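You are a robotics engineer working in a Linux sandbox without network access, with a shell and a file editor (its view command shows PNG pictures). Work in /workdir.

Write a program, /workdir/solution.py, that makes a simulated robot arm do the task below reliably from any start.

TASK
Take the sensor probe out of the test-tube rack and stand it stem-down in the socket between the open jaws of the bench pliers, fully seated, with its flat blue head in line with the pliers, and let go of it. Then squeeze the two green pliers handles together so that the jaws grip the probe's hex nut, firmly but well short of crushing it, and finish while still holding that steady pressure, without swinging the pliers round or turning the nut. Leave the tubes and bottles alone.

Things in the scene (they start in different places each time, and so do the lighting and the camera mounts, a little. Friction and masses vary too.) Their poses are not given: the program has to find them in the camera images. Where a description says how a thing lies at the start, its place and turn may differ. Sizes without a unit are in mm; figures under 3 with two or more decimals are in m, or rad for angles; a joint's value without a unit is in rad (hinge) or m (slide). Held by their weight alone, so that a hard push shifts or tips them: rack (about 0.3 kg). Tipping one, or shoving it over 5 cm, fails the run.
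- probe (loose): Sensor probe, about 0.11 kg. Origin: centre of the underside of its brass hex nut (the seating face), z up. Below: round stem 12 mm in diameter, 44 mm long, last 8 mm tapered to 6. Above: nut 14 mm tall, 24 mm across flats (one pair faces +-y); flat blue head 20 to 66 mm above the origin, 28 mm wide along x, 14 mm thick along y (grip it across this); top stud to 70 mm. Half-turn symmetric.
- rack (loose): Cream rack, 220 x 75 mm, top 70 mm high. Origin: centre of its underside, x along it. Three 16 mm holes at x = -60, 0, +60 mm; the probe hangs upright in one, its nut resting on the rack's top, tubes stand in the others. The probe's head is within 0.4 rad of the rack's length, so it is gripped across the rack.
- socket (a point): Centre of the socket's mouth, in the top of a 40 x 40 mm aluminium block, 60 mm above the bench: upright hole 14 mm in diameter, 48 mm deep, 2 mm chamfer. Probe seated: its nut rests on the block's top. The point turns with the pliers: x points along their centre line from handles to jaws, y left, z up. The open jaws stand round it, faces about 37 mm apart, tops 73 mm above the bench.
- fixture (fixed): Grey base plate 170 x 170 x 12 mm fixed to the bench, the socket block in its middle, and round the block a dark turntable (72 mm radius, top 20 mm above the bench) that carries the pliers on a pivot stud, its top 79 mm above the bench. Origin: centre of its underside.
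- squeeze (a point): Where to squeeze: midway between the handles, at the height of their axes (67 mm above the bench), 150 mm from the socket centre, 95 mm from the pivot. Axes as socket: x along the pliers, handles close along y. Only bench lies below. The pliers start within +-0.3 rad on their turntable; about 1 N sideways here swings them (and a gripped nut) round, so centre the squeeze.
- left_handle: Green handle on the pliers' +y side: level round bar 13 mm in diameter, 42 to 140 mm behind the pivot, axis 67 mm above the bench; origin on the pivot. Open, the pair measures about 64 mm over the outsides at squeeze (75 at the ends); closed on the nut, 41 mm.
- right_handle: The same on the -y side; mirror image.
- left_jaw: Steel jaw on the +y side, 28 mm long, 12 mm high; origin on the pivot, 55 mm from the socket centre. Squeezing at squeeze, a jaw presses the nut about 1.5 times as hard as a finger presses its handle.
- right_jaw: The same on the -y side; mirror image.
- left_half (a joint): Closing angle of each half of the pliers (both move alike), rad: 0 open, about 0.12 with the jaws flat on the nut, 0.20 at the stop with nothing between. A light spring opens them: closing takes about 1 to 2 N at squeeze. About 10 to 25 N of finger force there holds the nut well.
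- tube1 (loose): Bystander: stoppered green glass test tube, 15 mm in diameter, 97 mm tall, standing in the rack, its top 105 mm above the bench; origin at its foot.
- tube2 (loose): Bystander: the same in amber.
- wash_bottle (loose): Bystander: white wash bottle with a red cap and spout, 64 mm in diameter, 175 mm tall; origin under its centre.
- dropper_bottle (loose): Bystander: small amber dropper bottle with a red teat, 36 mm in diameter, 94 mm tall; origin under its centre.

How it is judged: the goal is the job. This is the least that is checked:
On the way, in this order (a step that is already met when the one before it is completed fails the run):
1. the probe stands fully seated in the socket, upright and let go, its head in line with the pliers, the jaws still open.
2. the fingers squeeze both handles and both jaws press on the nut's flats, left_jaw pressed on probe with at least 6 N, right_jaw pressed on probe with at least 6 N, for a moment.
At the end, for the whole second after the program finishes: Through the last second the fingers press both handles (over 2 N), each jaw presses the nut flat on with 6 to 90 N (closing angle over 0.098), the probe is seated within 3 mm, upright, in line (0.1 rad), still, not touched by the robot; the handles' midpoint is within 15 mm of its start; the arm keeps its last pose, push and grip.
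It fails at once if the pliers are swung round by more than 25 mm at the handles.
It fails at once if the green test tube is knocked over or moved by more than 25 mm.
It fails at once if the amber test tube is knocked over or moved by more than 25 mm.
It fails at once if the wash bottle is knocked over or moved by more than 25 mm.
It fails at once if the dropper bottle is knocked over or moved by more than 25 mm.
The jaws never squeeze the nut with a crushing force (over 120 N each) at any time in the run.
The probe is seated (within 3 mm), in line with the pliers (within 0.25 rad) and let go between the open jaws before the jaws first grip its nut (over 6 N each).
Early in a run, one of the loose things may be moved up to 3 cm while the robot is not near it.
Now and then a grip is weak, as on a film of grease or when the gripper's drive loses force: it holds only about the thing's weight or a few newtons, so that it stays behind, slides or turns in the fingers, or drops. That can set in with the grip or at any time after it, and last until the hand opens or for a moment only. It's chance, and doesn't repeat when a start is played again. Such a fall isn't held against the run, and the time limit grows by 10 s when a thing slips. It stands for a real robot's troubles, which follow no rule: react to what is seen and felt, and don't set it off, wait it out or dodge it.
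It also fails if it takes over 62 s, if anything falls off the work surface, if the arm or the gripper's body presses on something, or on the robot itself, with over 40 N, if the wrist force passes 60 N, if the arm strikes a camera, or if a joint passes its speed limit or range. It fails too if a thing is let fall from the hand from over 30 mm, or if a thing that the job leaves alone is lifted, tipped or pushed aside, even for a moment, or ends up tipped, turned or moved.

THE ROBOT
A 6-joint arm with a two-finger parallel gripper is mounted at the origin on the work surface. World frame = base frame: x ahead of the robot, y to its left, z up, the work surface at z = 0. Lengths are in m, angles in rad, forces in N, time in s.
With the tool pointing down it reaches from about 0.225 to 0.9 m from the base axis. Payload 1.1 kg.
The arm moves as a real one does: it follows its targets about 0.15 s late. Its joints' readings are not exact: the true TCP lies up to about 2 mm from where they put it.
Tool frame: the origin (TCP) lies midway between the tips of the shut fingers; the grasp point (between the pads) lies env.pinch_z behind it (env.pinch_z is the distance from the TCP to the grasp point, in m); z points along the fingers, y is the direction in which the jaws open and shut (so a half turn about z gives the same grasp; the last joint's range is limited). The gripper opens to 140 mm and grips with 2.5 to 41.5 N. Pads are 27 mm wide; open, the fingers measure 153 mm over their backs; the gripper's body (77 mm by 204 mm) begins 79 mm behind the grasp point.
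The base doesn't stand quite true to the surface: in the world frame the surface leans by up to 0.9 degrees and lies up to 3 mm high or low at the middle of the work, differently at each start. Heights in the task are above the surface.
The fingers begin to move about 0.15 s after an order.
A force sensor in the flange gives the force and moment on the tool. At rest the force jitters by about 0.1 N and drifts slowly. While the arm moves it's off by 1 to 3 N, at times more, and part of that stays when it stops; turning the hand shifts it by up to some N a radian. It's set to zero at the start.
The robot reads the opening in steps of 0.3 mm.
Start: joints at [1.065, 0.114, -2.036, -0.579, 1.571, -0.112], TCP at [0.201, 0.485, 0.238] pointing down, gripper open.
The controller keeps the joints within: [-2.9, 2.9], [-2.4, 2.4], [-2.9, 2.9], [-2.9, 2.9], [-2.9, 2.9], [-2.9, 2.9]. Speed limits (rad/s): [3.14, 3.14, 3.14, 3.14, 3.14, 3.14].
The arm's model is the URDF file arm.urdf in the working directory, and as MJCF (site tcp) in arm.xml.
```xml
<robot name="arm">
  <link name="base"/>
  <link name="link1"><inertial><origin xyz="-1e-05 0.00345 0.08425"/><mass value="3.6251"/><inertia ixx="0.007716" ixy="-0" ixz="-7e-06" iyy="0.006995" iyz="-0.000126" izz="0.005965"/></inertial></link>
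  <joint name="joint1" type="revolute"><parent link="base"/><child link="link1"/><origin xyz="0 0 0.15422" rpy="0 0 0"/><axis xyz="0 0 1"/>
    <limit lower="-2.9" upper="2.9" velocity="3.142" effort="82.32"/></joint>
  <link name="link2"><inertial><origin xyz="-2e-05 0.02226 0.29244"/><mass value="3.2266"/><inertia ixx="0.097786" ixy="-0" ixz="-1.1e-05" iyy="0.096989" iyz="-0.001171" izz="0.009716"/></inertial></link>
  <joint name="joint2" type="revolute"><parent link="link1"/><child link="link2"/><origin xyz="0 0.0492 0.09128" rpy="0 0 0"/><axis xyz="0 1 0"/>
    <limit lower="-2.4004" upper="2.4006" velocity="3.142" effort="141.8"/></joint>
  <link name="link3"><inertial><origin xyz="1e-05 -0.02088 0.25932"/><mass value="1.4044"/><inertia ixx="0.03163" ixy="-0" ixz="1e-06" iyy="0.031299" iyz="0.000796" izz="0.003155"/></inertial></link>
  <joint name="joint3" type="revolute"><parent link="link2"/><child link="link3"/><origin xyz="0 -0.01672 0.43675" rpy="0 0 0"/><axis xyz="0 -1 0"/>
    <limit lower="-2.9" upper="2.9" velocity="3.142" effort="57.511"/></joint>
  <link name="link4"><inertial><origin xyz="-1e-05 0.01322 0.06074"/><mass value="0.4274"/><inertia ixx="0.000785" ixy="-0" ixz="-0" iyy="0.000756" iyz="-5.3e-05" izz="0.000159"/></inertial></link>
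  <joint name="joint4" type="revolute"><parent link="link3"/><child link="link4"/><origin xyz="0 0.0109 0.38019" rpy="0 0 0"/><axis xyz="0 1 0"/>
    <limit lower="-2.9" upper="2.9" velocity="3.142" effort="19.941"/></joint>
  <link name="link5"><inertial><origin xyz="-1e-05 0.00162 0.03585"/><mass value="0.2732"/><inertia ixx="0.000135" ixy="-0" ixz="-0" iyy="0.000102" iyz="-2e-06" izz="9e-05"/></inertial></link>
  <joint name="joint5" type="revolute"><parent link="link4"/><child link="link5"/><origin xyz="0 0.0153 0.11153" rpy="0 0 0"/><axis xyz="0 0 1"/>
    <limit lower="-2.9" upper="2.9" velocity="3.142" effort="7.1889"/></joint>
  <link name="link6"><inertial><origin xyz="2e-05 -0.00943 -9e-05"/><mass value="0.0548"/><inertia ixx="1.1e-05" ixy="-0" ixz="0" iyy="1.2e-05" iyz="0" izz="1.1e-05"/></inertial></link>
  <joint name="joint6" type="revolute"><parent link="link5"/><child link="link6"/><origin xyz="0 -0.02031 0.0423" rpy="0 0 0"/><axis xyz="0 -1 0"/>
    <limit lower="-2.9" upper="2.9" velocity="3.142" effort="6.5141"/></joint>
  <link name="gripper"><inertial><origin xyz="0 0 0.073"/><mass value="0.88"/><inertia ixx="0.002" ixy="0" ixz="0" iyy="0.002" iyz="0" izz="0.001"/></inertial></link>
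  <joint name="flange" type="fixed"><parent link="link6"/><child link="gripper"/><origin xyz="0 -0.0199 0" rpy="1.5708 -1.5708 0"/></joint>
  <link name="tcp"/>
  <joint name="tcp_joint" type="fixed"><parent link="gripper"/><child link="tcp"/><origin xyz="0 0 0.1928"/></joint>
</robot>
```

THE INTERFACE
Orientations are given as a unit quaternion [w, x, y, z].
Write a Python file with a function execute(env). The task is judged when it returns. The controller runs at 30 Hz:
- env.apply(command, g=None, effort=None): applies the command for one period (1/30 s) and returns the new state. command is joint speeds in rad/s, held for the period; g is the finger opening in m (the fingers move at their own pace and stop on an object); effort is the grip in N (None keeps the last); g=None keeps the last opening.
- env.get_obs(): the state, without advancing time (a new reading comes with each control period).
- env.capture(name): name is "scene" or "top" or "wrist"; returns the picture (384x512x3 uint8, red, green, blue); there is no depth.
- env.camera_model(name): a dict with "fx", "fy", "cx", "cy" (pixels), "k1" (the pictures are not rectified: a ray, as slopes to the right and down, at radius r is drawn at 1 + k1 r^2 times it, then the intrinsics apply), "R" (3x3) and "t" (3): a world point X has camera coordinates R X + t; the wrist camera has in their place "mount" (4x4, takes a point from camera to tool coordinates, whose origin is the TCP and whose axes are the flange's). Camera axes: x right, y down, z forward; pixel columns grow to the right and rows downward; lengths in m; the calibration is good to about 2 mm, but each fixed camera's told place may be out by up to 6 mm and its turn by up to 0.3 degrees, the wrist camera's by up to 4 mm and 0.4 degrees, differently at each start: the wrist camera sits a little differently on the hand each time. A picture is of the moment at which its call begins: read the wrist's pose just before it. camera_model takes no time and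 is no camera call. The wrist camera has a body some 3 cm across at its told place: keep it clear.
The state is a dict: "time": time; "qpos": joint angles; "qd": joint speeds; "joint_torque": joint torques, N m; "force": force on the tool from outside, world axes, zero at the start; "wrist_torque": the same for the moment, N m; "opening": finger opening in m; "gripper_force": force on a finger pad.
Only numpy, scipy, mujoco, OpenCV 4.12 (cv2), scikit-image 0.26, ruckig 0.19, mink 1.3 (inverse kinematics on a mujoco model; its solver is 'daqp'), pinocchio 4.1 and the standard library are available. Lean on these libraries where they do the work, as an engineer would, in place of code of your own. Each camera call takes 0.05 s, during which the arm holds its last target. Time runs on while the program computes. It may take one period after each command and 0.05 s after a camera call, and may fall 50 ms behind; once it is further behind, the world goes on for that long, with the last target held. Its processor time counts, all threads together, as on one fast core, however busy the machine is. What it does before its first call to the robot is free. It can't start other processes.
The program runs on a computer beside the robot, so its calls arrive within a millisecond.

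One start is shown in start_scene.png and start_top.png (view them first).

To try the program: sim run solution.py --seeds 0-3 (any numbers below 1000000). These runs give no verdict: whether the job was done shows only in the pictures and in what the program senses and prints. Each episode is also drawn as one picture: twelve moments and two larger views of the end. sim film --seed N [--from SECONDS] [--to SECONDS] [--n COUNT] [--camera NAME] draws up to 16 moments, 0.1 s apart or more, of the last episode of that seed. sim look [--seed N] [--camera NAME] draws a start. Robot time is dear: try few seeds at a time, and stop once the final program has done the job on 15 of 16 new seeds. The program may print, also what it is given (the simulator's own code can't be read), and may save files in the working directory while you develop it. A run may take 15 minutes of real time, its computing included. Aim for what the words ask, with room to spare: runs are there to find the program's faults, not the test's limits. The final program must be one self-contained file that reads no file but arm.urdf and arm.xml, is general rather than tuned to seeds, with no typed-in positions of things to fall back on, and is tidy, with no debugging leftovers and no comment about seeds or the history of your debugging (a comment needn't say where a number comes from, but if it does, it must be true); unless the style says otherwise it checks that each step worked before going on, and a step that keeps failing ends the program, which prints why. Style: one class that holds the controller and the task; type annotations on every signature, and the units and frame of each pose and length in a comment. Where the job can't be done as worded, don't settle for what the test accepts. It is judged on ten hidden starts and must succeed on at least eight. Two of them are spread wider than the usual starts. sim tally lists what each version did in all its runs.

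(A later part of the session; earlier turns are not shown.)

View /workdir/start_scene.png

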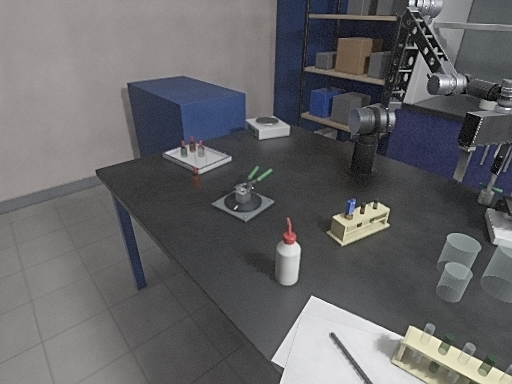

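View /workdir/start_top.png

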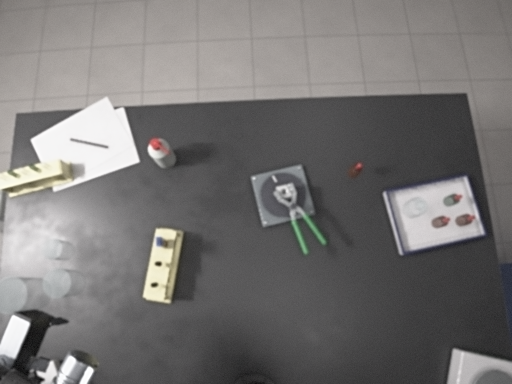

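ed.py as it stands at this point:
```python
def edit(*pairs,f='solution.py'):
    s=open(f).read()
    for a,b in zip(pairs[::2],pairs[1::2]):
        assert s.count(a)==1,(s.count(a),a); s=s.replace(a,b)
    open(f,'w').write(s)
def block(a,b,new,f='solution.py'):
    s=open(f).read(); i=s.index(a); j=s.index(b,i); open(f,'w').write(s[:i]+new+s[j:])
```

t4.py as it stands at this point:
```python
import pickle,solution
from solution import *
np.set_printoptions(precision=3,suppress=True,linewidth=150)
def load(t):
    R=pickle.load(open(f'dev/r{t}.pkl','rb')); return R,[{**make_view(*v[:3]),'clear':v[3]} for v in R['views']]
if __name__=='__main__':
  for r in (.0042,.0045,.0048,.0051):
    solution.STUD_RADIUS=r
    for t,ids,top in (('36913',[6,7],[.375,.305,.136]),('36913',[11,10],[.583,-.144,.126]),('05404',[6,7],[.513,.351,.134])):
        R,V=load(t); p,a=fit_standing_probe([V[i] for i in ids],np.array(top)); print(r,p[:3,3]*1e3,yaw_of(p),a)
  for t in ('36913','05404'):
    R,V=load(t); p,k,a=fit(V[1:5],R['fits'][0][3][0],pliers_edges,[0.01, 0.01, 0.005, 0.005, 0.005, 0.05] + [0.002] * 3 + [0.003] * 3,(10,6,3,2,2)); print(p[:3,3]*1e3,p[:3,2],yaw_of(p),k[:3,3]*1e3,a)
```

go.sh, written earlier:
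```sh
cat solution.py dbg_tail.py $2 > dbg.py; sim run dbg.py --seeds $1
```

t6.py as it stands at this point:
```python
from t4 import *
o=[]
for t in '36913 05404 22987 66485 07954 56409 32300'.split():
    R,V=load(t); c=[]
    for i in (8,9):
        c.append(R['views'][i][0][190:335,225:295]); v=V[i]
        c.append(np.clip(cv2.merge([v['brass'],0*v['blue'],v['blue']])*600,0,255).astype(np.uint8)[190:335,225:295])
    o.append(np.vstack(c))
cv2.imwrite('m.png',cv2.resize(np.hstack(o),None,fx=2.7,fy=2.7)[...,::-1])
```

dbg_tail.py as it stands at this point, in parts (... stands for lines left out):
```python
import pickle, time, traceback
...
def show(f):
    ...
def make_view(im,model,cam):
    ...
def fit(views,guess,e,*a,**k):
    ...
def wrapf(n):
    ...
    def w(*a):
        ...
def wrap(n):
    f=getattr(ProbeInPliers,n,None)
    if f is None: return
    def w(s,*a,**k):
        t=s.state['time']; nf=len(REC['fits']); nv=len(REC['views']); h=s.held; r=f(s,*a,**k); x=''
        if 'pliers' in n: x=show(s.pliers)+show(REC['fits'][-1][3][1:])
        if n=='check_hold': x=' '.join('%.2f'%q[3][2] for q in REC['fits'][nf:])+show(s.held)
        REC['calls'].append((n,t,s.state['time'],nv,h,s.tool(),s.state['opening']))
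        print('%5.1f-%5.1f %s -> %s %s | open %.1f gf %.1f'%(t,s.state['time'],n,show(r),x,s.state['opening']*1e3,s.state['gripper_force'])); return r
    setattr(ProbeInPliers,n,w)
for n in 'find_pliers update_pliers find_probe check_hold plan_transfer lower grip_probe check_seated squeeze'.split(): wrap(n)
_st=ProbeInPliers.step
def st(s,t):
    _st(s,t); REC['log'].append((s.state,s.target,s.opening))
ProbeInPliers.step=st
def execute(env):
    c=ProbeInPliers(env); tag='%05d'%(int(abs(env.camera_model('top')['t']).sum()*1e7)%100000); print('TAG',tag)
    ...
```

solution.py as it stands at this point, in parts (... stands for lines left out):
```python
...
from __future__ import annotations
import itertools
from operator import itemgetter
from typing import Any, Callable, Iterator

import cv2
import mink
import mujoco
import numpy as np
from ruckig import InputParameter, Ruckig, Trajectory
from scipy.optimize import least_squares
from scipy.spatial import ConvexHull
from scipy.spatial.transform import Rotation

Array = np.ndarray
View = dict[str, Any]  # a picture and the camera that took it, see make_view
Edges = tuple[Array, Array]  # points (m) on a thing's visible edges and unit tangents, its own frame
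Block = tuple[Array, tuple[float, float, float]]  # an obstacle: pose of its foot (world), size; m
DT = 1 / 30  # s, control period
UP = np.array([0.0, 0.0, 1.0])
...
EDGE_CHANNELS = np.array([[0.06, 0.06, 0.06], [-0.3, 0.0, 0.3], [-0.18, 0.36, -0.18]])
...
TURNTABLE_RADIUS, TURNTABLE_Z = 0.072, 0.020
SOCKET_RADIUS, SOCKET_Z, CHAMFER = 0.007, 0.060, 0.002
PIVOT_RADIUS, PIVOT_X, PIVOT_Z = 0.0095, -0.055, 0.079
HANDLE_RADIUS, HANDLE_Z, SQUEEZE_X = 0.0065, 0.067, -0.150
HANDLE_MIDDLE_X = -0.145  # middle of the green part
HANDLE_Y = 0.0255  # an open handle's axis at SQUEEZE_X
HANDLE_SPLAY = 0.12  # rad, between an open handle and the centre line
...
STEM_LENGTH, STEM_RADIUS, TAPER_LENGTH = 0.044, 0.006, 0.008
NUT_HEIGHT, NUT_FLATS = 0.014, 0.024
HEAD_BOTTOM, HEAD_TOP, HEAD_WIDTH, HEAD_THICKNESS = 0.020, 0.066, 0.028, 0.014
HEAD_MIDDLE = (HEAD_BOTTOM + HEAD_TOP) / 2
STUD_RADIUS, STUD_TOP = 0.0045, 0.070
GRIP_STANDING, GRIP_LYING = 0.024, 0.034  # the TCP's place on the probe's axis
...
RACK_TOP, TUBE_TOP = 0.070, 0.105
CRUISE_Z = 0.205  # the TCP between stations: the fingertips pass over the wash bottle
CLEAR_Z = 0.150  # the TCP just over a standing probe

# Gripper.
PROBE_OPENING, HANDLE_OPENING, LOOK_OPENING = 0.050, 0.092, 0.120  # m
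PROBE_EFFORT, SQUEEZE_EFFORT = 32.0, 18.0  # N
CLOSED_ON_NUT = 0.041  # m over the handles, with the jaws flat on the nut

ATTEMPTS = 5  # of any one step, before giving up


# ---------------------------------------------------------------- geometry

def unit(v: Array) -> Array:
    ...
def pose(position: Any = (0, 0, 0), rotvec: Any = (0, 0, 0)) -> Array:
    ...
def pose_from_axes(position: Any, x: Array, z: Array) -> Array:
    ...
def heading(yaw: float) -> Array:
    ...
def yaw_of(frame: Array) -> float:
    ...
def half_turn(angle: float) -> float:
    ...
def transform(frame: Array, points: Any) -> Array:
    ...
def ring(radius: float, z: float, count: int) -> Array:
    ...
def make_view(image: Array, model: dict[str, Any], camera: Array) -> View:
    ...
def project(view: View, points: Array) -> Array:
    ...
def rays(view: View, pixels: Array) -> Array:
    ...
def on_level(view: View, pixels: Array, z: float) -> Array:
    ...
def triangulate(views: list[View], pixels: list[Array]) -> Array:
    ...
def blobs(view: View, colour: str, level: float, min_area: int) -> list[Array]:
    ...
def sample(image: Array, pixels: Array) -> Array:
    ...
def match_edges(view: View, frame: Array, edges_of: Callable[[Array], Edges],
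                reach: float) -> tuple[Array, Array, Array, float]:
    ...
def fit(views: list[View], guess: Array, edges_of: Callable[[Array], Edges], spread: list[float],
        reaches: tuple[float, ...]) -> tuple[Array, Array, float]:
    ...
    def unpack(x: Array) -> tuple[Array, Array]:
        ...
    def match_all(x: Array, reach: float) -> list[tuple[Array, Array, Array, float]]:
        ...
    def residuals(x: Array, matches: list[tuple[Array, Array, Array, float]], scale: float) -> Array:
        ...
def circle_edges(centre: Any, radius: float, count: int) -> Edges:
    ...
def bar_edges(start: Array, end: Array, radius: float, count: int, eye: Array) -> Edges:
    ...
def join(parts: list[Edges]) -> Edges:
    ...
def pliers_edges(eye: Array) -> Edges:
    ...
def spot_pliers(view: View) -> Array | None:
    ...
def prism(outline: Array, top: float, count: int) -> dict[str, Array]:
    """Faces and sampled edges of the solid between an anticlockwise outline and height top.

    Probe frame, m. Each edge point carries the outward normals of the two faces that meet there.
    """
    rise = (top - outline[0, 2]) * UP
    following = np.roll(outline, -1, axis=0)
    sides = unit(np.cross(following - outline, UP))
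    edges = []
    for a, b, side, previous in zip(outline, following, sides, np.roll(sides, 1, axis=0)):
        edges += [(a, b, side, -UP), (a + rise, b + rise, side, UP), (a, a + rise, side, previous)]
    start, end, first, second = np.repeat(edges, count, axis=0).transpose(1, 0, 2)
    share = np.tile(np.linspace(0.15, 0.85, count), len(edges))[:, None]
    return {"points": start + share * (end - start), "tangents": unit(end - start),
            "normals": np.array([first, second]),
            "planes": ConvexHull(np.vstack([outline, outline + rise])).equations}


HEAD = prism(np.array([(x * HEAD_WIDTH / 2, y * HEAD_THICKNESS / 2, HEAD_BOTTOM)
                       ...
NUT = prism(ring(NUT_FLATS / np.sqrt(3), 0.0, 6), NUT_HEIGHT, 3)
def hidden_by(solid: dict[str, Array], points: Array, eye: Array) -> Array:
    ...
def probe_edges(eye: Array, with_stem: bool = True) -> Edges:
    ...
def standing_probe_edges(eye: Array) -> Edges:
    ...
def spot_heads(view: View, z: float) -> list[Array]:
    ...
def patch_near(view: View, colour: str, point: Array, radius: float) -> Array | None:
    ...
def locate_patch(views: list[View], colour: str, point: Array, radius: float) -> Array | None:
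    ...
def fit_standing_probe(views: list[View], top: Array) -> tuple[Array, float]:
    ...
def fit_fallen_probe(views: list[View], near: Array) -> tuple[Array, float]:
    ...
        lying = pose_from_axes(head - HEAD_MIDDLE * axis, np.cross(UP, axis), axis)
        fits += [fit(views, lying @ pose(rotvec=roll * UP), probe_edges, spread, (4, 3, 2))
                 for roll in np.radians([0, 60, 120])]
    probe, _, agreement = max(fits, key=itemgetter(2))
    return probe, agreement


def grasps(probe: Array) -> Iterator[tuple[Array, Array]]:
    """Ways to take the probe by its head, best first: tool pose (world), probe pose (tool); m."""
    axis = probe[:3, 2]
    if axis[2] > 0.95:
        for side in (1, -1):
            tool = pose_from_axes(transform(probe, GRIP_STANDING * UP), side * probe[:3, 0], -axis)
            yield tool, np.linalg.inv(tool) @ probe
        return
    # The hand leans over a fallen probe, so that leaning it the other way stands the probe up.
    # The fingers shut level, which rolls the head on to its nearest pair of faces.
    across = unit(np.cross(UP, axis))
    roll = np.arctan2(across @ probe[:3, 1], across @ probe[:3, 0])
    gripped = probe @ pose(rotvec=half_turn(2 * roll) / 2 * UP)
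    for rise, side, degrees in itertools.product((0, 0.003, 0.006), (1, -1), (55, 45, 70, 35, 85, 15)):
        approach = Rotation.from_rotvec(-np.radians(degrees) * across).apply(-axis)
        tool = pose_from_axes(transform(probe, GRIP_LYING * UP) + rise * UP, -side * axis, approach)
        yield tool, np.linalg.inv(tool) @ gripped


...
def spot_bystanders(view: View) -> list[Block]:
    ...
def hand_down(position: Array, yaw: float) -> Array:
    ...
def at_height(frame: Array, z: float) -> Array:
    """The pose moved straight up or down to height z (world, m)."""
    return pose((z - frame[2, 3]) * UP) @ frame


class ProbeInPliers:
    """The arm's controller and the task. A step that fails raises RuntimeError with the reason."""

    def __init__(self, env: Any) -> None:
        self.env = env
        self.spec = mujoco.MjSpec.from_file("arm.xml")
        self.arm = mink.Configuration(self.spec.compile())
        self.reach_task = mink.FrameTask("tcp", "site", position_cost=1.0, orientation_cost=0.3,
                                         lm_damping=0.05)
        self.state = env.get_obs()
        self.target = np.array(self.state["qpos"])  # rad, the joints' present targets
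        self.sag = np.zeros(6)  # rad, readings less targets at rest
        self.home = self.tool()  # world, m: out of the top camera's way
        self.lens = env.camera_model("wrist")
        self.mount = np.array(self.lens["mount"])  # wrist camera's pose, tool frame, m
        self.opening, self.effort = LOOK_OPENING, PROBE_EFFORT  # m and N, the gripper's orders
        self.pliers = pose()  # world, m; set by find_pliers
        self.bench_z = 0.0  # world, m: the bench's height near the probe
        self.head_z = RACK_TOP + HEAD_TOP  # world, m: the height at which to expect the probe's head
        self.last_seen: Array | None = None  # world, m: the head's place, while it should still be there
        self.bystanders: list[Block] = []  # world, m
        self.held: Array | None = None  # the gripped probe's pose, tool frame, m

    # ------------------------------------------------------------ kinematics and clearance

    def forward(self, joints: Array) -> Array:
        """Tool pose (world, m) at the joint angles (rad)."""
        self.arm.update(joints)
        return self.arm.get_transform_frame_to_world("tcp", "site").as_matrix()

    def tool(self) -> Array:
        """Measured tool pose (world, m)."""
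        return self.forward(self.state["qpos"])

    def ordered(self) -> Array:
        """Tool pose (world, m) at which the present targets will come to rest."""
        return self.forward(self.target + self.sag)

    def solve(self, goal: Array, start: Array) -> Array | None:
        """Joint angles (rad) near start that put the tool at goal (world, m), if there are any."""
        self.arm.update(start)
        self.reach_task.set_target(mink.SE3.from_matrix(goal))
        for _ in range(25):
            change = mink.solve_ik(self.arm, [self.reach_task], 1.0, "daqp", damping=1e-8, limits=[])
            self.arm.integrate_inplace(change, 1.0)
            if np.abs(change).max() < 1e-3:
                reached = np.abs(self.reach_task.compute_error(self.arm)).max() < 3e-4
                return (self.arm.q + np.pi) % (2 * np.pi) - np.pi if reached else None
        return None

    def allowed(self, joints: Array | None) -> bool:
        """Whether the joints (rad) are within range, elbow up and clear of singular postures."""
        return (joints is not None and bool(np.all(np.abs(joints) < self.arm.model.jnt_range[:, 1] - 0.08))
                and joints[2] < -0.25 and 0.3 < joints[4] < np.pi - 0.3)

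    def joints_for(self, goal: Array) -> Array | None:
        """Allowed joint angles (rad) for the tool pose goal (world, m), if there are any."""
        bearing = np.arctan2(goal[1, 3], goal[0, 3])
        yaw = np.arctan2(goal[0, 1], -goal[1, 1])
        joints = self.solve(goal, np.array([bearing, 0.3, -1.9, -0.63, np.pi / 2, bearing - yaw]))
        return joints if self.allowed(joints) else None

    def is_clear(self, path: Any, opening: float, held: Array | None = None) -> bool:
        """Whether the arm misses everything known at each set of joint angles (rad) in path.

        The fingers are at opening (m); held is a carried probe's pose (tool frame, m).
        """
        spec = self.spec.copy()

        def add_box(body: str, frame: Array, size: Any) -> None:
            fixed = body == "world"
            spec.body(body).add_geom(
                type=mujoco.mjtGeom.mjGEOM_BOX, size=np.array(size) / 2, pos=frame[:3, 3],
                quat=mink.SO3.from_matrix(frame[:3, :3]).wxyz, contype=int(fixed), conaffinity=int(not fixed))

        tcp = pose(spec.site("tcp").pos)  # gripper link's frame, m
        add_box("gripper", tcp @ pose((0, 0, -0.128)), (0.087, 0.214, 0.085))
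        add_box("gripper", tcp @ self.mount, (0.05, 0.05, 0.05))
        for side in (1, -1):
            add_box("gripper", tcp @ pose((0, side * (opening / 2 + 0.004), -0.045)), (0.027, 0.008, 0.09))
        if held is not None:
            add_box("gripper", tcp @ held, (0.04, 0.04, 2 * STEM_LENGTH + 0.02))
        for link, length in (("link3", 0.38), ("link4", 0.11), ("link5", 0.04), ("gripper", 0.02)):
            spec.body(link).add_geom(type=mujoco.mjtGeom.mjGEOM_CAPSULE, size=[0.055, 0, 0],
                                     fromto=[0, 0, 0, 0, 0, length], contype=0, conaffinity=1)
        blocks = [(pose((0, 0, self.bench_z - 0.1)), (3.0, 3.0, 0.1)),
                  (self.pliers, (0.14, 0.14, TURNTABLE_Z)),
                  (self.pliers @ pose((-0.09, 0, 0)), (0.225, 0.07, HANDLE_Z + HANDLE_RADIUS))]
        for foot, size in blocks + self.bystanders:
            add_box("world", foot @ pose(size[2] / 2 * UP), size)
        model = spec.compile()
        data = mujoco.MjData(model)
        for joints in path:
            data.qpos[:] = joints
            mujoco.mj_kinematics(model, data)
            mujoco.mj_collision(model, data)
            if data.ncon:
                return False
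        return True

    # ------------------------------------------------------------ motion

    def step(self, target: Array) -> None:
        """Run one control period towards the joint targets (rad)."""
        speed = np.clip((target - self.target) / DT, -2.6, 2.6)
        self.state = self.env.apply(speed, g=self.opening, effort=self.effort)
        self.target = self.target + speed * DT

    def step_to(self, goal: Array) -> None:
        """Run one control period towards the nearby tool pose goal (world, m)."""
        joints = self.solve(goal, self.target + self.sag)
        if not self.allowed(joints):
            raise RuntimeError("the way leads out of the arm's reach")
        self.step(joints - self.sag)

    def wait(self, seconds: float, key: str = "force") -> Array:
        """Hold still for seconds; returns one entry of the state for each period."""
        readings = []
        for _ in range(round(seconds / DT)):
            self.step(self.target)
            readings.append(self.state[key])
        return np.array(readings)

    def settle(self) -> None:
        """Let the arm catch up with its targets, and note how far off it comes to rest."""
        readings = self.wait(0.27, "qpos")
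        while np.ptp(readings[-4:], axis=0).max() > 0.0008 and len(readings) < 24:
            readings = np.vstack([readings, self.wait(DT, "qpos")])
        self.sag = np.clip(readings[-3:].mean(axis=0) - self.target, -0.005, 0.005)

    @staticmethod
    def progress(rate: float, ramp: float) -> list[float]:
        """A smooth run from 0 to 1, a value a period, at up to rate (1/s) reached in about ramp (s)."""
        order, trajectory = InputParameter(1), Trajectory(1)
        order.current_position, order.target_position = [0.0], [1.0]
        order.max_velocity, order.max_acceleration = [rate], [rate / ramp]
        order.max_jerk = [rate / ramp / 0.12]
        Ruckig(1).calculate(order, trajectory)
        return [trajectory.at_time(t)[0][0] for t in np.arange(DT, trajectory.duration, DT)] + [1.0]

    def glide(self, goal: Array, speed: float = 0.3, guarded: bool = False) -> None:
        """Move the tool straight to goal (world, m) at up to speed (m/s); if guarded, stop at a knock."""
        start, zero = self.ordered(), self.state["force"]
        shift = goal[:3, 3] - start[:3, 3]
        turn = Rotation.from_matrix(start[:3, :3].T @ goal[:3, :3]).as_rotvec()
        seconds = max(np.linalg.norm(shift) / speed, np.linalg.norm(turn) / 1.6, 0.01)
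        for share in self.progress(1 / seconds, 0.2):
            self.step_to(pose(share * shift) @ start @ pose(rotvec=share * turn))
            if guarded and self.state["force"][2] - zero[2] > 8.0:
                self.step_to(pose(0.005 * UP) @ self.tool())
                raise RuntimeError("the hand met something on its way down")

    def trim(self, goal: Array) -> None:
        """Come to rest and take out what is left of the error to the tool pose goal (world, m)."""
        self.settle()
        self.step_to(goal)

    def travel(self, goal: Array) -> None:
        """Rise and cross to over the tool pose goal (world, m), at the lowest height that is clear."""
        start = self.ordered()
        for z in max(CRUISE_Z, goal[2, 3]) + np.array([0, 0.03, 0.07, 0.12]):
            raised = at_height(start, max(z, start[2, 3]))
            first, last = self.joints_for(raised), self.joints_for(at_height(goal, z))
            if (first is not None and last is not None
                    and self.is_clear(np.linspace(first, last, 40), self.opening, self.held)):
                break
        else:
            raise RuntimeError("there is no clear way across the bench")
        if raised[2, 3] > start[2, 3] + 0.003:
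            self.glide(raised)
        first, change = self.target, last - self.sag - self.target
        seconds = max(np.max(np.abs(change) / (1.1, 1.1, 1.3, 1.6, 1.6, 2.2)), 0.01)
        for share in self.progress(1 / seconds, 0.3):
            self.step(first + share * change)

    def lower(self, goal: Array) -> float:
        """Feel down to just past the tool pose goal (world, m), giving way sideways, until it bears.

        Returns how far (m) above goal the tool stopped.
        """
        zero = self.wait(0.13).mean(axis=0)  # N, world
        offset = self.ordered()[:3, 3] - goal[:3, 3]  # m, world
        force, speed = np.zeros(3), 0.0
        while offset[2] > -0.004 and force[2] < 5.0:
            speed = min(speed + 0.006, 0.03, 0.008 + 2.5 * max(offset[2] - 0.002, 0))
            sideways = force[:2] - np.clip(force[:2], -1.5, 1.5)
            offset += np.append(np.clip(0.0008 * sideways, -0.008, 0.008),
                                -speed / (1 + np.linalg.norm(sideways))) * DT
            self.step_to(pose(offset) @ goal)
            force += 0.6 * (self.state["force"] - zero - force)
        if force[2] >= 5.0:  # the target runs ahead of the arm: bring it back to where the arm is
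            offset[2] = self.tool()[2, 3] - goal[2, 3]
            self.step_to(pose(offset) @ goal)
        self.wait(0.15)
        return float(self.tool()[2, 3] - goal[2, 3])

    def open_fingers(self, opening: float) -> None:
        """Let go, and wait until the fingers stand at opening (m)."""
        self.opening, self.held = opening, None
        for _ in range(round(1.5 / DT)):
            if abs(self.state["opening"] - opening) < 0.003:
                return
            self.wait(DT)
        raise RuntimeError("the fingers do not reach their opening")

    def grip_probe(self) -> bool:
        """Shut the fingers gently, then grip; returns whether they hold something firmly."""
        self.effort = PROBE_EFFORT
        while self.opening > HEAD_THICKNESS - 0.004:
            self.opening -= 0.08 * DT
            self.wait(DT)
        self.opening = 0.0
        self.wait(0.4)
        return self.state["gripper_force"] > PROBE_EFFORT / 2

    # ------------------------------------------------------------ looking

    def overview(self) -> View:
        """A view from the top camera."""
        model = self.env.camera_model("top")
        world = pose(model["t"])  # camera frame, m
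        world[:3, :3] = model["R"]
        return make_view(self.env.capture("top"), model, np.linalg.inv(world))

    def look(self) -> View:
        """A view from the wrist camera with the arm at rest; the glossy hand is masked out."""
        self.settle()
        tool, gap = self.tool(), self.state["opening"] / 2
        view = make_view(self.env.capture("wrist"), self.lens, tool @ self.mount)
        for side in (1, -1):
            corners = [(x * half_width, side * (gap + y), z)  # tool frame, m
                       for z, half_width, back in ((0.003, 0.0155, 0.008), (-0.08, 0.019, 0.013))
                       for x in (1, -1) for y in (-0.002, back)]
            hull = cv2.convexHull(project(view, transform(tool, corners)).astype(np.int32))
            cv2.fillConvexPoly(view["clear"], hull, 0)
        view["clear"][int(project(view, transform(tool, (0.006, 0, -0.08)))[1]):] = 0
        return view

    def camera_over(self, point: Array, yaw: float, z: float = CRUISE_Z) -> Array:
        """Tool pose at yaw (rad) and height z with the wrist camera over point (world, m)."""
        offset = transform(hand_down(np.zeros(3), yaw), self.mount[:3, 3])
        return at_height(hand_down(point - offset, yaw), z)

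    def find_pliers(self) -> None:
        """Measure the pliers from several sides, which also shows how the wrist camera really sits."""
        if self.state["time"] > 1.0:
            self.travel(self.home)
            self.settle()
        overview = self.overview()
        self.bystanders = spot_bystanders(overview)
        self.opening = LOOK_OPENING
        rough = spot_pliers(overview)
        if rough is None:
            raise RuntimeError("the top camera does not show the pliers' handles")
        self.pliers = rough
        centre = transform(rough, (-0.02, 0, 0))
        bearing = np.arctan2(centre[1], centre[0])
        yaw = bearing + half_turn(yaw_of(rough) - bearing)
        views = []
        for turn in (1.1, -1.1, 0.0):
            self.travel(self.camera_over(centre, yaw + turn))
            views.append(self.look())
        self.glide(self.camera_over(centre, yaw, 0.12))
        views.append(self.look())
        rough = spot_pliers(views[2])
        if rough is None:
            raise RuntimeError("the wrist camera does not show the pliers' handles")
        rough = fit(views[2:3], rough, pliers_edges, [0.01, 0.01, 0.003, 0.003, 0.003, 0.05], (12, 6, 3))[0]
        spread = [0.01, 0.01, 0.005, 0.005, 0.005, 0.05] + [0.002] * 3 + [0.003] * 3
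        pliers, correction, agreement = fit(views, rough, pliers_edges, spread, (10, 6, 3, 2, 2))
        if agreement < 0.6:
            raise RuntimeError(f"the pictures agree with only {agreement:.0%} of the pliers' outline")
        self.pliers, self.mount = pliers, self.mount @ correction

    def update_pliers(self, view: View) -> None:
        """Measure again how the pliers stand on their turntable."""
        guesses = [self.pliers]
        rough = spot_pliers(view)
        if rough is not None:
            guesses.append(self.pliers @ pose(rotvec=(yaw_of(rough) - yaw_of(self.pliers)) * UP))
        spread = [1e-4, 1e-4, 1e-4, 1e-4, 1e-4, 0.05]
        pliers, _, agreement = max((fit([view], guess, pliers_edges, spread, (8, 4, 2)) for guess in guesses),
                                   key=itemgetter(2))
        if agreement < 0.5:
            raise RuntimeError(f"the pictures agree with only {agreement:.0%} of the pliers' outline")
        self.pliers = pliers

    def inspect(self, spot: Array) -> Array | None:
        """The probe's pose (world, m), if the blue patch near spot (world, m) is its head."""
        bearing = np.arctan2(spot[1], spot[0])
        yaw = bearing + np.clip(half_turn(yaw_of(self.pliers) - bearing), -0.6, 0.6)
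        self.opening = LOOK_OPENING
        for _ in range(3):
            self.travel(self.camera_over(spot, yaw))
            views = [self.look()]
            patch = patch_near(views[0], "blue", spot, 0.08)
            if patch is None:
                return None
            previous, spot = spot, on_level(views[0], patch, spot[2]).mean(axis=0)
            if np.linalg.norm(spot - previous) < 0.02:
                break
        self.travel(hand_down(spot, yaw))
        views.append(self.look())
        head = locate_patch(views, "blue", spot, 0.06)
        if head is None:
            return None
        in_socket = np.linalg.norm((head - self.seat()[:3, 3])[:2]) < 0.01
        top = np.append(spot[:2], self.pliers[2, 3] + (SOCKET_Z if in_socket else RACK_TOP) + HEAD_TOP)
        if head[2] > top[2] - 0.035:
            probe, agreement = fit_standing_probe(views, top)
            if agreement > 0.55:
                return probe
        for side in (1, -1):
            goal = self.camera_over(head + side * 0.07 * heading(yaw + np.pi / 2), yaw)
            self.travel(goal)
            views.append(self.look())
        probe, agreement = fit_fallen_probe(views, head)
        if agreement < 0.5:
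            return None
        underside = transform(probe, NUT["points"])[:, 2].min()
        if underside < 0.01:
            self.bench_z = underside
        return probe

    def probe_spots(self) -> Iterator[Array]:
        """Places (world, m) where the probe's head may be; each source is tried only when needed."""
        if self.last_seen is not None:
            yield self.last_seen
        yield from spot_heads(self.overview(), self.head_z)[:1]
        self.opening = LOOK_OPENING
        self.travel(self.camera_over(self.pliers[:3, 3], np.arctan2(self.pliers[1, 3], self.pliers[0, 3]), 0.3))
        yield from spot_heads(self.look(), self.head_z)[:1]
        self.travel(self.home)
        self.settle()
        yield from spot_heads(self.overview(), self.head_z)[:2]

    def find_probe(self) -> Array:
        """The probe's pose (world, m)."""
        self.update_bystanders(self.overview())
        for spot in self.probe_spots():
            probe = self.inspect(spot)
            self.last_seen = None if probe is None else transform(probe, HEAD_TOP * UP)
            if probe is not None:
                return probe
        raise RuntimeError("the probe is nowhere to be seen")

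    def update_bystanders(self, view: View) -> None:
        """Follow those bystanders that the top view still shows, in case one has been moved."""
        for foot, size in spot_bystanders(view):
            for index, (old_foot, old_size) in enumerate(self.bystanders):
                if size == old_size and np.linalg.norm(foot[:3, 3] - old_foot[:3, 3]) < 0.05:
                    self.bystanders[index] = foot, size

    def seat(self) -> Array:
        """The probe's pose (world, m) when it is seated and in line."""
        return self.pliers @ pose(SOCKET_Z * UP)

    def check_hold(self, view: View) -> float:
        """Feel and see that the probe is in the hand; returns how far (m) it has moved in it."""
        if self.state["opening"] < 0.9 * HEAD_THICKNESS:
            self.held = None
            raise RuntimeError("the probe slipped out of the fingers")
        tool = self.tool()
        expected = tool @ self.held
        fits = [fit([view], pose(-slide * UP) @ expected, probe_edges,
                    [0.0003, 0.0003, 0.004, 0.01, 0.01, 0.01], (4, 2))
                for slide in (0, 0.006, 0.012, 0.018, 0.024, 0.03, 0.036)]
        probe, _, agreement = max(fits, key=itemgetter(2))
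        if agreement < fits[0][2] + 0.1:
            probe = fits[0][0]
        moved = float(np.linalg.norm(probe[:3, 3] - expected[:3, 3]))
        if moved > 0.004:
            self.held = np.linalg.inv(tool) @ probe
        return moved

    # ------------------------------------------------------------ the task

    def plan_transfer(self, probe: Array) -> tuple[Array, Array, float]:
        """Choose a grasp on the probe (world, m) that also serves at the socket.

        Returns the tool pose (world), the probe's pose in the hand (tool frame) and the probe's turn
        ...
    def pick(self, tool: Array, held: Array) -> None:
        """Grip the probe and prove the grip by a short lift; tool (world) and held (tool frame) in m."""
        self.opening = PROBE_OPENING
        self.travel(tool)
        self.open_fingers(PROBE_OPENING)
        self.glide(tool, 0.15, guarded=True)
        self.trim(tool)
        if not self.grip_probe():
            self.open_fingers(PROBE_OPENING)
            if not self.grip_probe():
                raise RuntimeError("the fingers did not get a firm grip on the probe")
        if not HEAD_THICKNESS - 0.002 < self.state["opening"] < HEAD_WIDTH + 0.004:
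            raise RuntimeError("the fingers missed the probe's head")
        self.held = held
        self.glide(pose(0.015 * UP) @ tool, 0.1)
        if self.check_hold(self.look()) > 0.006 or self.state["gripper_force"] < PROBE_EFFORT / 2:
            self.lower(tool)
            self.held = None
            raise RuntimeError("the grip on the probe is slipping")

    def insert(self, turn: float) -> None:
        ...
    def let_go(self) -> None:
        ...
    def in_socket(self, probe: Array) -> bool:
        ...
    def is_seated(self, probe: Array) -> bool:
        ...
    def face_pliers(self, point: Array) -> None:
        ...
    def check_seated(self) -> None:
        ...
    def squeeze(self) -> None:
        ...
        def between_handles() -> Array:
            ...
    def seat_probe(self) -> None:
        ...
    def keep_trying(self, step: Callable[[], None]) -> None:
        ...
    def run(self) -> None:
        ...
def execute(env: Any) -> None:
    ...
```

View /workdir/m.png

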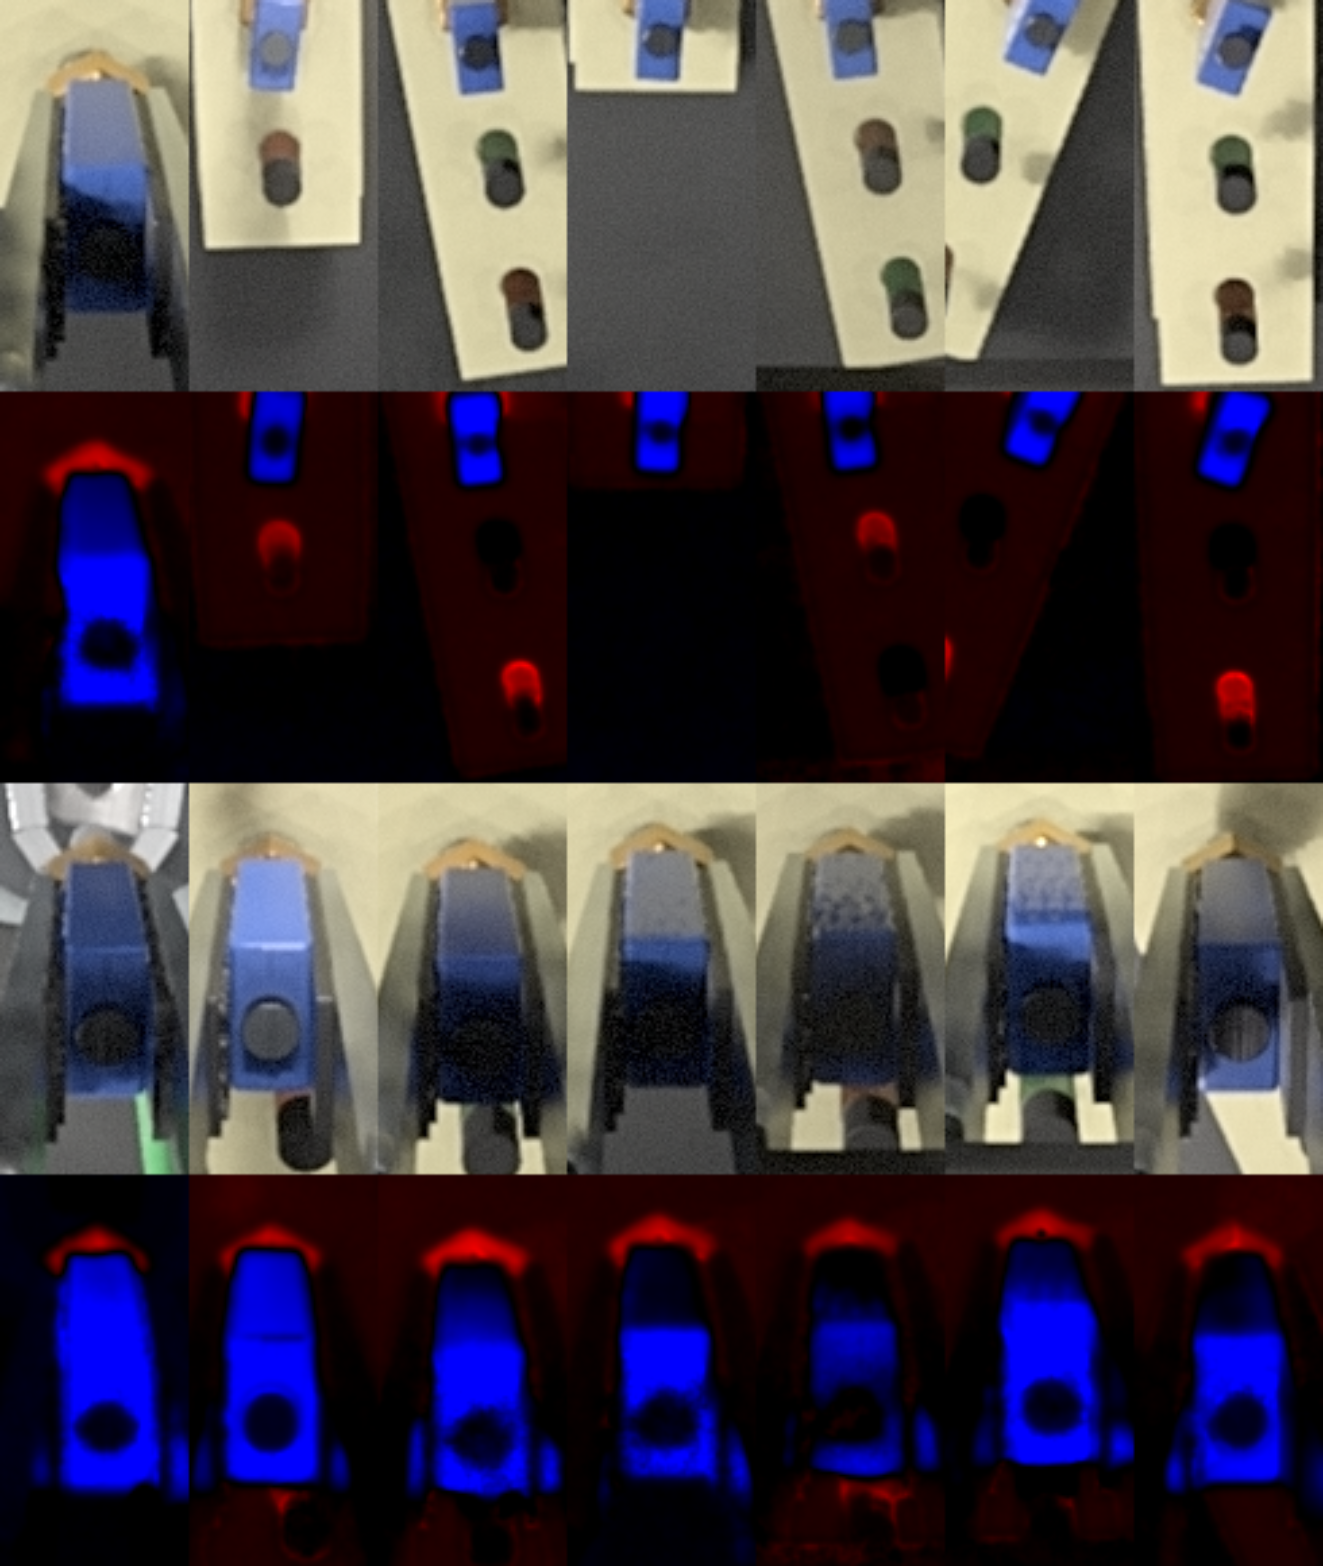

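```bash
cd /workdir; python - <<'E'
from ed import *
block('''        tool = self.tool()
        expected = tool @''','    # ------------------------------------------------------------ the task','''        tool = self.tool()
        seen = np.linalg.inv(tool) @ fit_held_probe(view, tool @ self.held, tool[:3, 1])
        tip = -STEM_LENGTH * UP  # probe frame, m
        moved = float(np.linalg.norm(transform(seen, tip) - transform(self.held, tip)))
        if moved > SLIP_NOTICED:
            self.held = seen
        return moved

''')
edit('def grasps(','''def fit_held_probe(view: View, expected: Array, pinch_axis: Array) -> Array:
    """Pose (world, m) of a gripped probe that may have slid down, or swung about pinch_axis (world).

    The hand's shadows hide its edges, so the head and the nut are matched by colour.
    """
    centre = transform(expected, HEAD_MIDDLE * UP)
    corner = np.maximum(project(view, centre).astype(int) - (50, 130), 0)
    window = np.s_[corner[1]:corner[1] + 220, corner[0]:corner[0] + 100]
    blue = np.clip(view["blue"][window] / 0.08 - 1, -0.6, 1) * view["clear"][window]
    brass = np.clip(view["brass"][window] / 0.05 - 3, -0.6, 1) * view["clear"][window]

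    def slipped(x: Array) -> Array:
        return pose(centre - x[0] * UP, x[1] * pinch_axis) @ pose(-centre) @ expected

    def cost(x: Array) -> float:
        probe, masks = slipped(x), np.zeros((2, *blue.shape), np.uint8)
        for solid, mask in zip((HEAD, NUT), masks):
            pixels = project(view, transform(probe, solid["corners"])) - corner
            cv2.fillConvexPoly(mask, cv2.convexHull((16 * pixels).astype(np.int32)), 1, shift=4)
        head, nut = masks > 0
        return 4000 * abs(x[0]) + 300 * abs(x[1]) - blue[head].sum() - brass[nut & ~head].sum()

    slide, swing = brute(cost, np.s_[-0.012:0.037:0.004, -0.6:0.61:0.1], finish=None)
    return slipped(brute(cost, np.s_[slide - 0.004:slide + 0.0041:0.001, swing - 0.08:swing + 0.081:0.02],
                         finish=None))


def grasps(''','import least_squares','import brute, least_squares',
'''            "planes": ConvexHull(np.vstack([outline, outline + rise])).equations}''','''            "corners": corners, "planes": ConvexHull(corners).equations}''',
'''    following = np.roll''','''    corners = np.vstack([outline, outline + rise])
    following = np.roll''',
'self.check_hold(self.look()) > 0.006','self.check_hold(self.look()) > SLIP_NOTICED',
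'CLOSED_ON_NUT =',"SLIP_NOTICED = 0.005  # m at the stem's tip: a smaller shift in the hand is taken for noise\nCLOSED_ON_NUT =")
E
cat > t7.py <<'E'
from t4 import *
import time
for t in '36913 05404 22987 66485 07954 56409 32300'.split():
    R,V=load(t)
    for n,t0,t1,nv,h,T,op in R['calls']:
        if n=='check_hold':
            v=V[nv-(t!='36913')]; E=T@h; c=transform(E,HEAD_MIDDLE*UP); o=[]; t0=time.time()
            for s,w in ((0,0),(.01,0),(0,.2),(.02,-.15)):
                P=fit_held_probe(v,pose(c+s*UP,w*T[:3,1])@pose(-c)@E,T[:3,1]); o.append(((transform(np.linalg.inv(E)@P,-.044*UP)+.044*UP)[[0,2]]*1e3).round(1))
            print(t,*o,(time.time()-t0)/4)
E
python t7.py
```

```text
36913 [-0.  1.] [-0.  1.] [-0.  1.] [-0.9  2. ] 0.02155238389968872
36913 [-1.7  2. ] [-1.7  3. ] [-1.7  2. ] [-2.6  3. ] 0.020233571529388428
05404 [-1.7  0. ] [-1.7  1. ] [-1.7  0. ] [-2.6  1. ] 0.020378053188323975
05404 [-3.5  2.1] [-1.8  3. ] [-3.5  2.1] [-4.4  3.1] 0.020152151584625244
22987 [0. 3.] [0. 3.] [0. 3.] [2.6 3. ] 0.0203707218170166
22987 [1.8 5. ] [1.8 5. ] [1.8 5. ] [2.6 5. ] 0.019993901252746582
66485 [-0.  2.] [-0.  2.] [1.7 1. ] [-31.5  17.9] 0.020014047622680664
66485 [-0.  3.] [-0.  3.] [-0.  3.] [-2.6  3. ] 0.019775331020355225
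07954 [3.5 2.1] [30.7 16.6] [3.5 2.1] [31.5 18.9] 0.02013605833053589
07954 [5.3 5.2] [5.3 5.2] [5.3 5.2] [7.9 5.4] 0.02003687620162964
56409 [3.5 3.1] [3.5 3.1] [3.5 3.1] [4.4 3.1] 0.020091533660888672
56409 [3.5 4.1] [3.5 4.1] [3.5 4.1] [4.4 4.1] 0.02002859115600586
32300 [3.5 2.1] [3.5 4.1] [3.5 2.1] [31.5 17.9] 0.0200347900390625
32300 [3.5 5.1] [3.5 5.1] [3.5 5.1] [6.1 5.2] 0.019807636737823486
```

```bash
cd /workdir; python - <<'E'
from ed import *
block('    blue = np.clip(view["blue"][window]','    def slipped','''
    def evidence(colour: str, level: float) -> Array:
        strength = view[colour][window]
        threshold = np.maximum(level, 0.6 * cv2.dilate(strength, np.ones((5, 5))))
        return np.clip((strength - threshold) / 0.15, -0.6, 0.6) * view["clear"][window]

    blue, brass = evidence("blue", 0.05), 2.5 * evidence("brass", 0.12)

''')
E
python t7.py
```

```text
36913 [-1.7  0. ] [-0.  1.] [-1.7  0. ] [-0.9  0. ] 0.020595073699951172
36913 [-1.7  1. ] [-1.7  1. ] [-1.7  1. ] [-4.4  1.1] 0.0192563533782959
05404 [-1.7  0. ] [-1.7  0. ] [-1.7  0. ] [-2.6  0. ] 0.019522786140441895
05404 [-3.5  2.1] [-3.5  2.1] [-3.5  2.1] [-6.1  2.2] 0.019439220428466797
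22987 [1.7 2. ] [0. 3.] [1.7 2. ] [4.3 2.1] 0.019925177097320557
22987 [1.7 2. ] [1.7 3. ] [1.7 2. ] [4.4 3.1] 0.02014380693435669
66485 [-0.  0.] [-0.  0.] [0. 0.] [-0.9  0. ] 0.020210564136505127
66485 [-0.  1.] [-0.  1.] [-0.  1.] [-2.6  1. ] 0.019995570182800293
07954 [5.2 1.2] [3.5 2.1] [5.2 1.2] [31.5 16.9] 0.02036154270172119
07954 [3.5 3.1] [3.5 3.1] [3.5 3.1] [6.1 3.2] 0.020144999027252197
56409 [3.5 1.1] [3.5 2.1] [3.5 1.1] [4.4 3.1] 0.02010709047317505
56409 [3.5 2.1] [3.5 6.1] [3.5 2.1] [6.1 2.2] 0.020057857036590576
32300 [3.5 2.1] [3.5 2.1] [3.5 2.1] [31.5 17.9] 0.020403802394866943
32300 [3.5 3.1] [5.3 4.2] [3.5 3.1] [4.4 4.1] 0.020177781581878662
```

```bash
cd /workdir; python - <<'E'
from ed import *
block('    def check_hold','    # ------------------------------------------------------------ the task','''    def see_in_hand(self, expected: Array) -> Array:
        """Where the gripped probe appears to be, given where it is expected (both tool frame, m)."""
        view, tool = self.look(), self.tool()
        return np.linalg.inv(tool) @ fit_held_probe(view, tool @ expected, tool[:3, 1])

    def has_slipped(self) -> bool:
        """Whether the probe has moved in the hand; if so, its pose there is brought up to date."""
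        seen = self.see_in_hand(self.appears)
        if self.state["opening"] < 0.9 * HEAD_THICKNESS:
            self.held = None
            raise RuntimeError("the probe slipped out of the fingers")
        tip = -STEM_LENGTH * UP  # probe frame, m
        if np.linalg.norm(transform(seen, tip) - transform(self.appears, tip)) < SLIP_NOTICED:
            return False
        self.held, self.appears = seen @ np.linalg.inv(self.appears) @ self.held, seen
        return True

''')
edit('self.check_hold(self.look()) > SLIP_NOTICED','self.has_slipped()','self.check_hold(self.look())','self.has_slipped()',
'        self.held = held\n','        self.held, self.appears = held, self.see_in_hand(held)\n',
"pose, tool frame, m\n\n    # ---","pose, tool frame, m\n        self.appears = pose()  # the same as the wrist camera sees it, which is a little biased\n\n    # ---")
edit("find_probe check_hold","find_probe see_in_hand has_slipped",f='dbg_tail.py')
E
bash go.sh 1-3 drop.py
```

```text
seed 1: ran (40.46 s, 0.81 s of it while the program computed)
  peaks (forces smoothed over 0.04 s; joint_speed as a share of its limit): {'wrist_N': 2.5, 'joint_speed': 0.7}
  printed:
    TAG 05404
      0.0-  6.7 find_pliers ->  [609.0 -142.7 -1.4 yaw 0.161 z [0.015 0.    1.   ]][2.6 0.7 -0.2 yaw 0.001 z [ 0.004 -0.004  1.   ]] 0.8081 | open 120.0 gf 0.0
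           spot_heads [array([0.508, 0.358, 0.136]), array([0.274, 0.714, 0.136])]
           fit_standing_probe [513.7 350.8 70.8 yaw 0.049 z [0.001 0.    1.   ]] 0.8810
      6.7- 10.1 find_probe -> [513.7 350.8 70.8 yaw 0.049 z [0.001 0.    1.   ]]  | open 120.0 gf 0.0
     10.1- 10.1 plan_transfer -> [513.7 350.8 94.8 yaw 0.049 z [-0.001 -0.    -1.   ]] [0.0 0.0 24.0 yaw -0.000 z [-0.  0. -1.]] 0  | open 120.0 gf 0.0
     12.1- 13.0 grip_probe -> True  | open 13.8 gf 32.0
     13.0- 13.3 see_in_hand -> [0.0 -0.0 25.0 yaw -0.000 z [-0.  0. -1.]]  | open 13.8 gf 32.0
     13.8- 14.1 see_in_hand -> [-0.9 -0.0 25.0 yaw 0.000 z [ 0.02  0.   -1.  ]]  | open 13.8 gf 32.0
     13.8- 14.1 has_slipped -> False  | open 13.8 gf 32.0
    DROPPED 15.7083 0.399623681461918
     16.0- 16.3 see_in_hand -> [-5.1 -0.0 24.7 yaw 0.000 z [ 0.12   0.    -0.993]]  | open 0.6 gf 0.0
    16.3 s, seat_probe: the probe slipped out of the fingers
           spot_heads [array([ 0.675, -0.286,  0.03 ]), array([0.268, 0.788, 0.03 ])]
           fit_fallen_probe [732.5 -283.5 16.9 yaw -1.222 z [-0.932 -0.342 -0.119]] 0.7679
     17.0- 21.9 find_probe -> [732.5 -283.5 16.9 yaw -1.222 z [-0.932 -0.342 -0.119]]  | open 120.0 gf 0.0
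    21.9 s, seat_probe: the probe lies where the hand cannot get at it
           fit_fallen_probe [732.6 -283.5 16.6 yaw -1.223 z [-0.933 -0.342 -0.113]] 0.7655
     22.7- 27.4 find_probe -> [732.6 -283.5 16.6 yaw -1.223 z [-0.933 -0.342 -0.113]]  | open 120.0 gf 0.0
    27.4 s, seat_probe: the probe lies where the hand cannot get at it
           fit_fallen_probe [732.5 -283.5 16.1 yaw -1.221 z [-0.933 -0.343 -0.108]] 0.7734
     28.2- 32.9 find_probe -> [732.5 -283.5 16.1 yaw -1.221 z [-0.933 -0.343 -0.108]]  | open 120.0 gf 0.0
    32.9 s, seat_probe: the probe lies where the hand cannot get at it
           fit_fallen_probe [732.4 -283.3 13.2 yaw -1.219 z [-0.937 -0.345 -0.048]] 0.7851
     33.7- 38.4 find_probe -> [732.4 -283.3 13.2 yaw -1.219 z [-0.937 -0.345 -0.048]]  | open 120.0 gf 0.0
    38.4 s, seat_probe: the probe lies where the hand cannot get at it
    Stopped: seat_probe failed 5 times.
seed 2: ran (27.73 s, 0.22 s of it while the program computed)
  peaks (forces smoothed over 0.04 s; joint_speed as a share of its limit): {'wrist_N': 2.61, 'joint_speed': 0.7}
  printed:
    TAG 22987
      0.0-  6.7 find_pliers ->  [576.1 -132.1 -5.6 yaw -0.190 z [ 0.001 -0.009  1.   ]][-0.2 -0.8 -0.3 yaw -0.000 z [-0.001 -0.002  1.   ]] 0.9320 | open 120.0 gf 0.0
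           spot_heads [array([0.616, 0.319, 0.136])]
           fit_standing_probe [609.3 318.8 68.9 yaw 3.125 z [ 0. -0.  1.]] 0.8305
      6.7-  9.9 find_probe -> [609.3 318.8 68.9 yaw 3.125 z [ 0. -0.  1.]]  | open 120.0 gf 0.0
      9.9-  9.9 plan_transfer -> [609.3 318.8 92.9 yaw -0.017 z [-0.  0. -1.]] [0.0 -0.0 24.0 yaw -3.142 z [-0. -0. -1.]] 3.1416  | open 120.0 gf 0.0
     11.8- 12.8 grip_probe -> True  | open 13.8 gf 31.9
     12.8- 13.1 see_in_hand -> [-1.7 -0.0 23.0 yaw 3.142 z [ 0.04  -0.    -0.999]]  | open 13.8 gf 31.9
     13.6- 13.9 see_in_hand -> [-1.7 -0.0 23.0 yaw 3.142 z [ 0.04  -0.    -0.999]]  | open 13.8 gf 31.9
     13.6- 13.9 has_slipped -> False  | open 13.8 gf 31.9
    DROPPED 15.15 0.04978402731298249
     15.7- 16.0 see_in_hand -> [-5.1 -0.0 22.7 yaw 3.142 z [ 0.12  -0.    -0.993]]  | open 0.6 gf 0.0
    16.0 s, seat_probe: the probe slipped out of the fingers
           spot_heads [array([ 0.64 , -0.108,  0.03 ])]
           fit_fallen_probe [651.0 -91.7 26.2 yaw -0.341 z [-0.343 -0.929 -0.137]] 0.7895
     16.7- 21.2 find_probe -> [651.0 -91.7 26.2 yaw -0.341 z [-0.343 -0.929 -0.137]]  | open 120.0 gf 0.0
     21.2- 21.2 plan_transfer -> [639.3 -123.3 21.5 yaw 1.217 z [ 0.077  0.209 -0.975]] [33.9 0.0 3.0 yaw 1.571 z [-0.996  0.    -0.087]] -1.5708  | open 120.0 gf 0.0
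     24.4- 25.3 grip_probe -> True  | open 27.6 gf 26.5
     25.3- 25.6 see_in_hand -> [33.7 0.0 4.7 yaw 1.571 z [-0.992  0.    -0.127]]  | open 27.6 gf 26.5
     26.1- 26.4 see_in_hand -> [33.7 0.0 4.7 yaw 1.571 z [-0.992  0.    -0.127]]  | open 27.6 gf 26.5
     26.1- 26.4 has_slipped -> False  | open 27.6 gf 26.5
    26.4 s, seat_probe: there is no clear way across the bench
    Stopped: there is nowhere to put down the probe in the hand.
seed 3: ran (39.76 s, 0.71 s of it while the program computed)
  peaks (forces smoothed over 0.04 s; joint_speed as a share of its limit): {'wrist_N': 2.32, 'joint_speed': 0.7}
  printed:
    TAG 66485
      0.0-  6.7 find_pliers ->  [615.5 -193.6 -2.9 yaw -0.196 z [-0.001 -0.001  1.   ]][0.1 1.5 0.2 yaw 0.001 z [ 0.003 -0.001  1.   ]] 0.8969 | open 120.0 gf 0.0
           spot_heads [array([0.461, 0.353, 0.136])]
           fit_standing_probe [460.0 356.7 65.7 yaw 0.025 z [-0.  0.  1.]] 0.9102
      6.7- 10.2 find_probe -> [460.0 356.7 65.7 yaw 0.025 z [-0.  0.  1.]]  | open 120.0 gf 0.0
     10.2- 10.2 plan_transfer -> [460.0 356.7 89.7 yaw 0.025 z [ 0. -0. -1.]] [-0.0 0.0 24.0 yaw 0.000 z [ 0.  0. -1.]] 0  | open 120.0 gf 0.0
     12.2- 13.1 grip_probe -> True  | open 13.8 gf 32.0
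     13.1- 13.4 see_in_hand -> [-0.0 0.0 24.0 yaw 0.000 z [ 0. -0. -1.]]  | open 13.8 gf 32.0
     13.9- 14.2 see_in_hand -> [-0.0 0.0 24.0 yaw 0.000 z [ 0. -0. -1.]]  | open 13.8 gf 32.0
     13.9- 14.2 has_slipped -> False  | open 13.8 gf 32.0
    DROPPED 15.85 0.4012171419133923
     16.2- 16.6 see_in_hand -> [-5.1 0.0 23.7 yaw 0.000 z [ 0.12   0.    -0.993]]  | open 0.6 gf 0.0
    16.6 s, seat_probe: the probe slipped out of the fingers
           spot_heads [array([ 0.654, -0.273,  0.03 ])]
           fit_fallen_probe [649.4 -207.7 27.9 yaw 0.156 z [ 0.149 -0.98  -0.13 ]] 0.8264
     17.2- 21.9 find_probe -> [649.4 -207.7 27.9 yaw 0.156 z [ 0.149 -0.98  -0.13 ]]  | open 120.0 gf 0.0
    21.9 s, seat_probe: the probe lies where the hand cannot get at it
           fit_fallen_probe [649.4 -207.7 29.0 yaw 0.158 z [ 0.147 -0.978 -0.147]] 0.8243
     22.6- 27.1 find_probe -> [649.4 -207.7 29.0 yaw 0.158 z [ 0.147 -0.978 -0.147]]  | open 120.0 gf 0.0
    27.1 s, seat_probe: the probe lies where the hand cannot get at it
           fit_fallen_probe [649.5 -207.7 25.4 yaw 0.154 z [ 0.151 -0.985 -0.085]] 0.8232
     27.9- 32.4 find_probe -> [649.5 -207.7 25.4 yaw 0.154 z [ 0.151 -0.985 -0.085]]  | open 120.0 gf 0.0
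    32.4 s, seat_probe: the probe lies where the hand cannot get at it
           fit_fallen_probe [649.4 -207.7 28.2 yaw 0.156 z [ 0.148 -0.98  -0.134]] 0.8123
     33.2- 37.7 find_probe -> [649.4 -207.7 28.2 yaw 0.156 z [ 0.148 -0.98  -0.134]]  | open 120.0 gf 0.0
    37.7 s, seat_probe: the probe lies where the hand cannot get at it
    Stopped: seat_probe failed 5 times.
seed 1 drawn, picture: /workdir/pics/film_14_1.png
seed 2 drawn, picture: /workdir/pics/film_14_2.png
seed 3 drawn, picture: /workdir/pics/film_14_3.png
3 run
```

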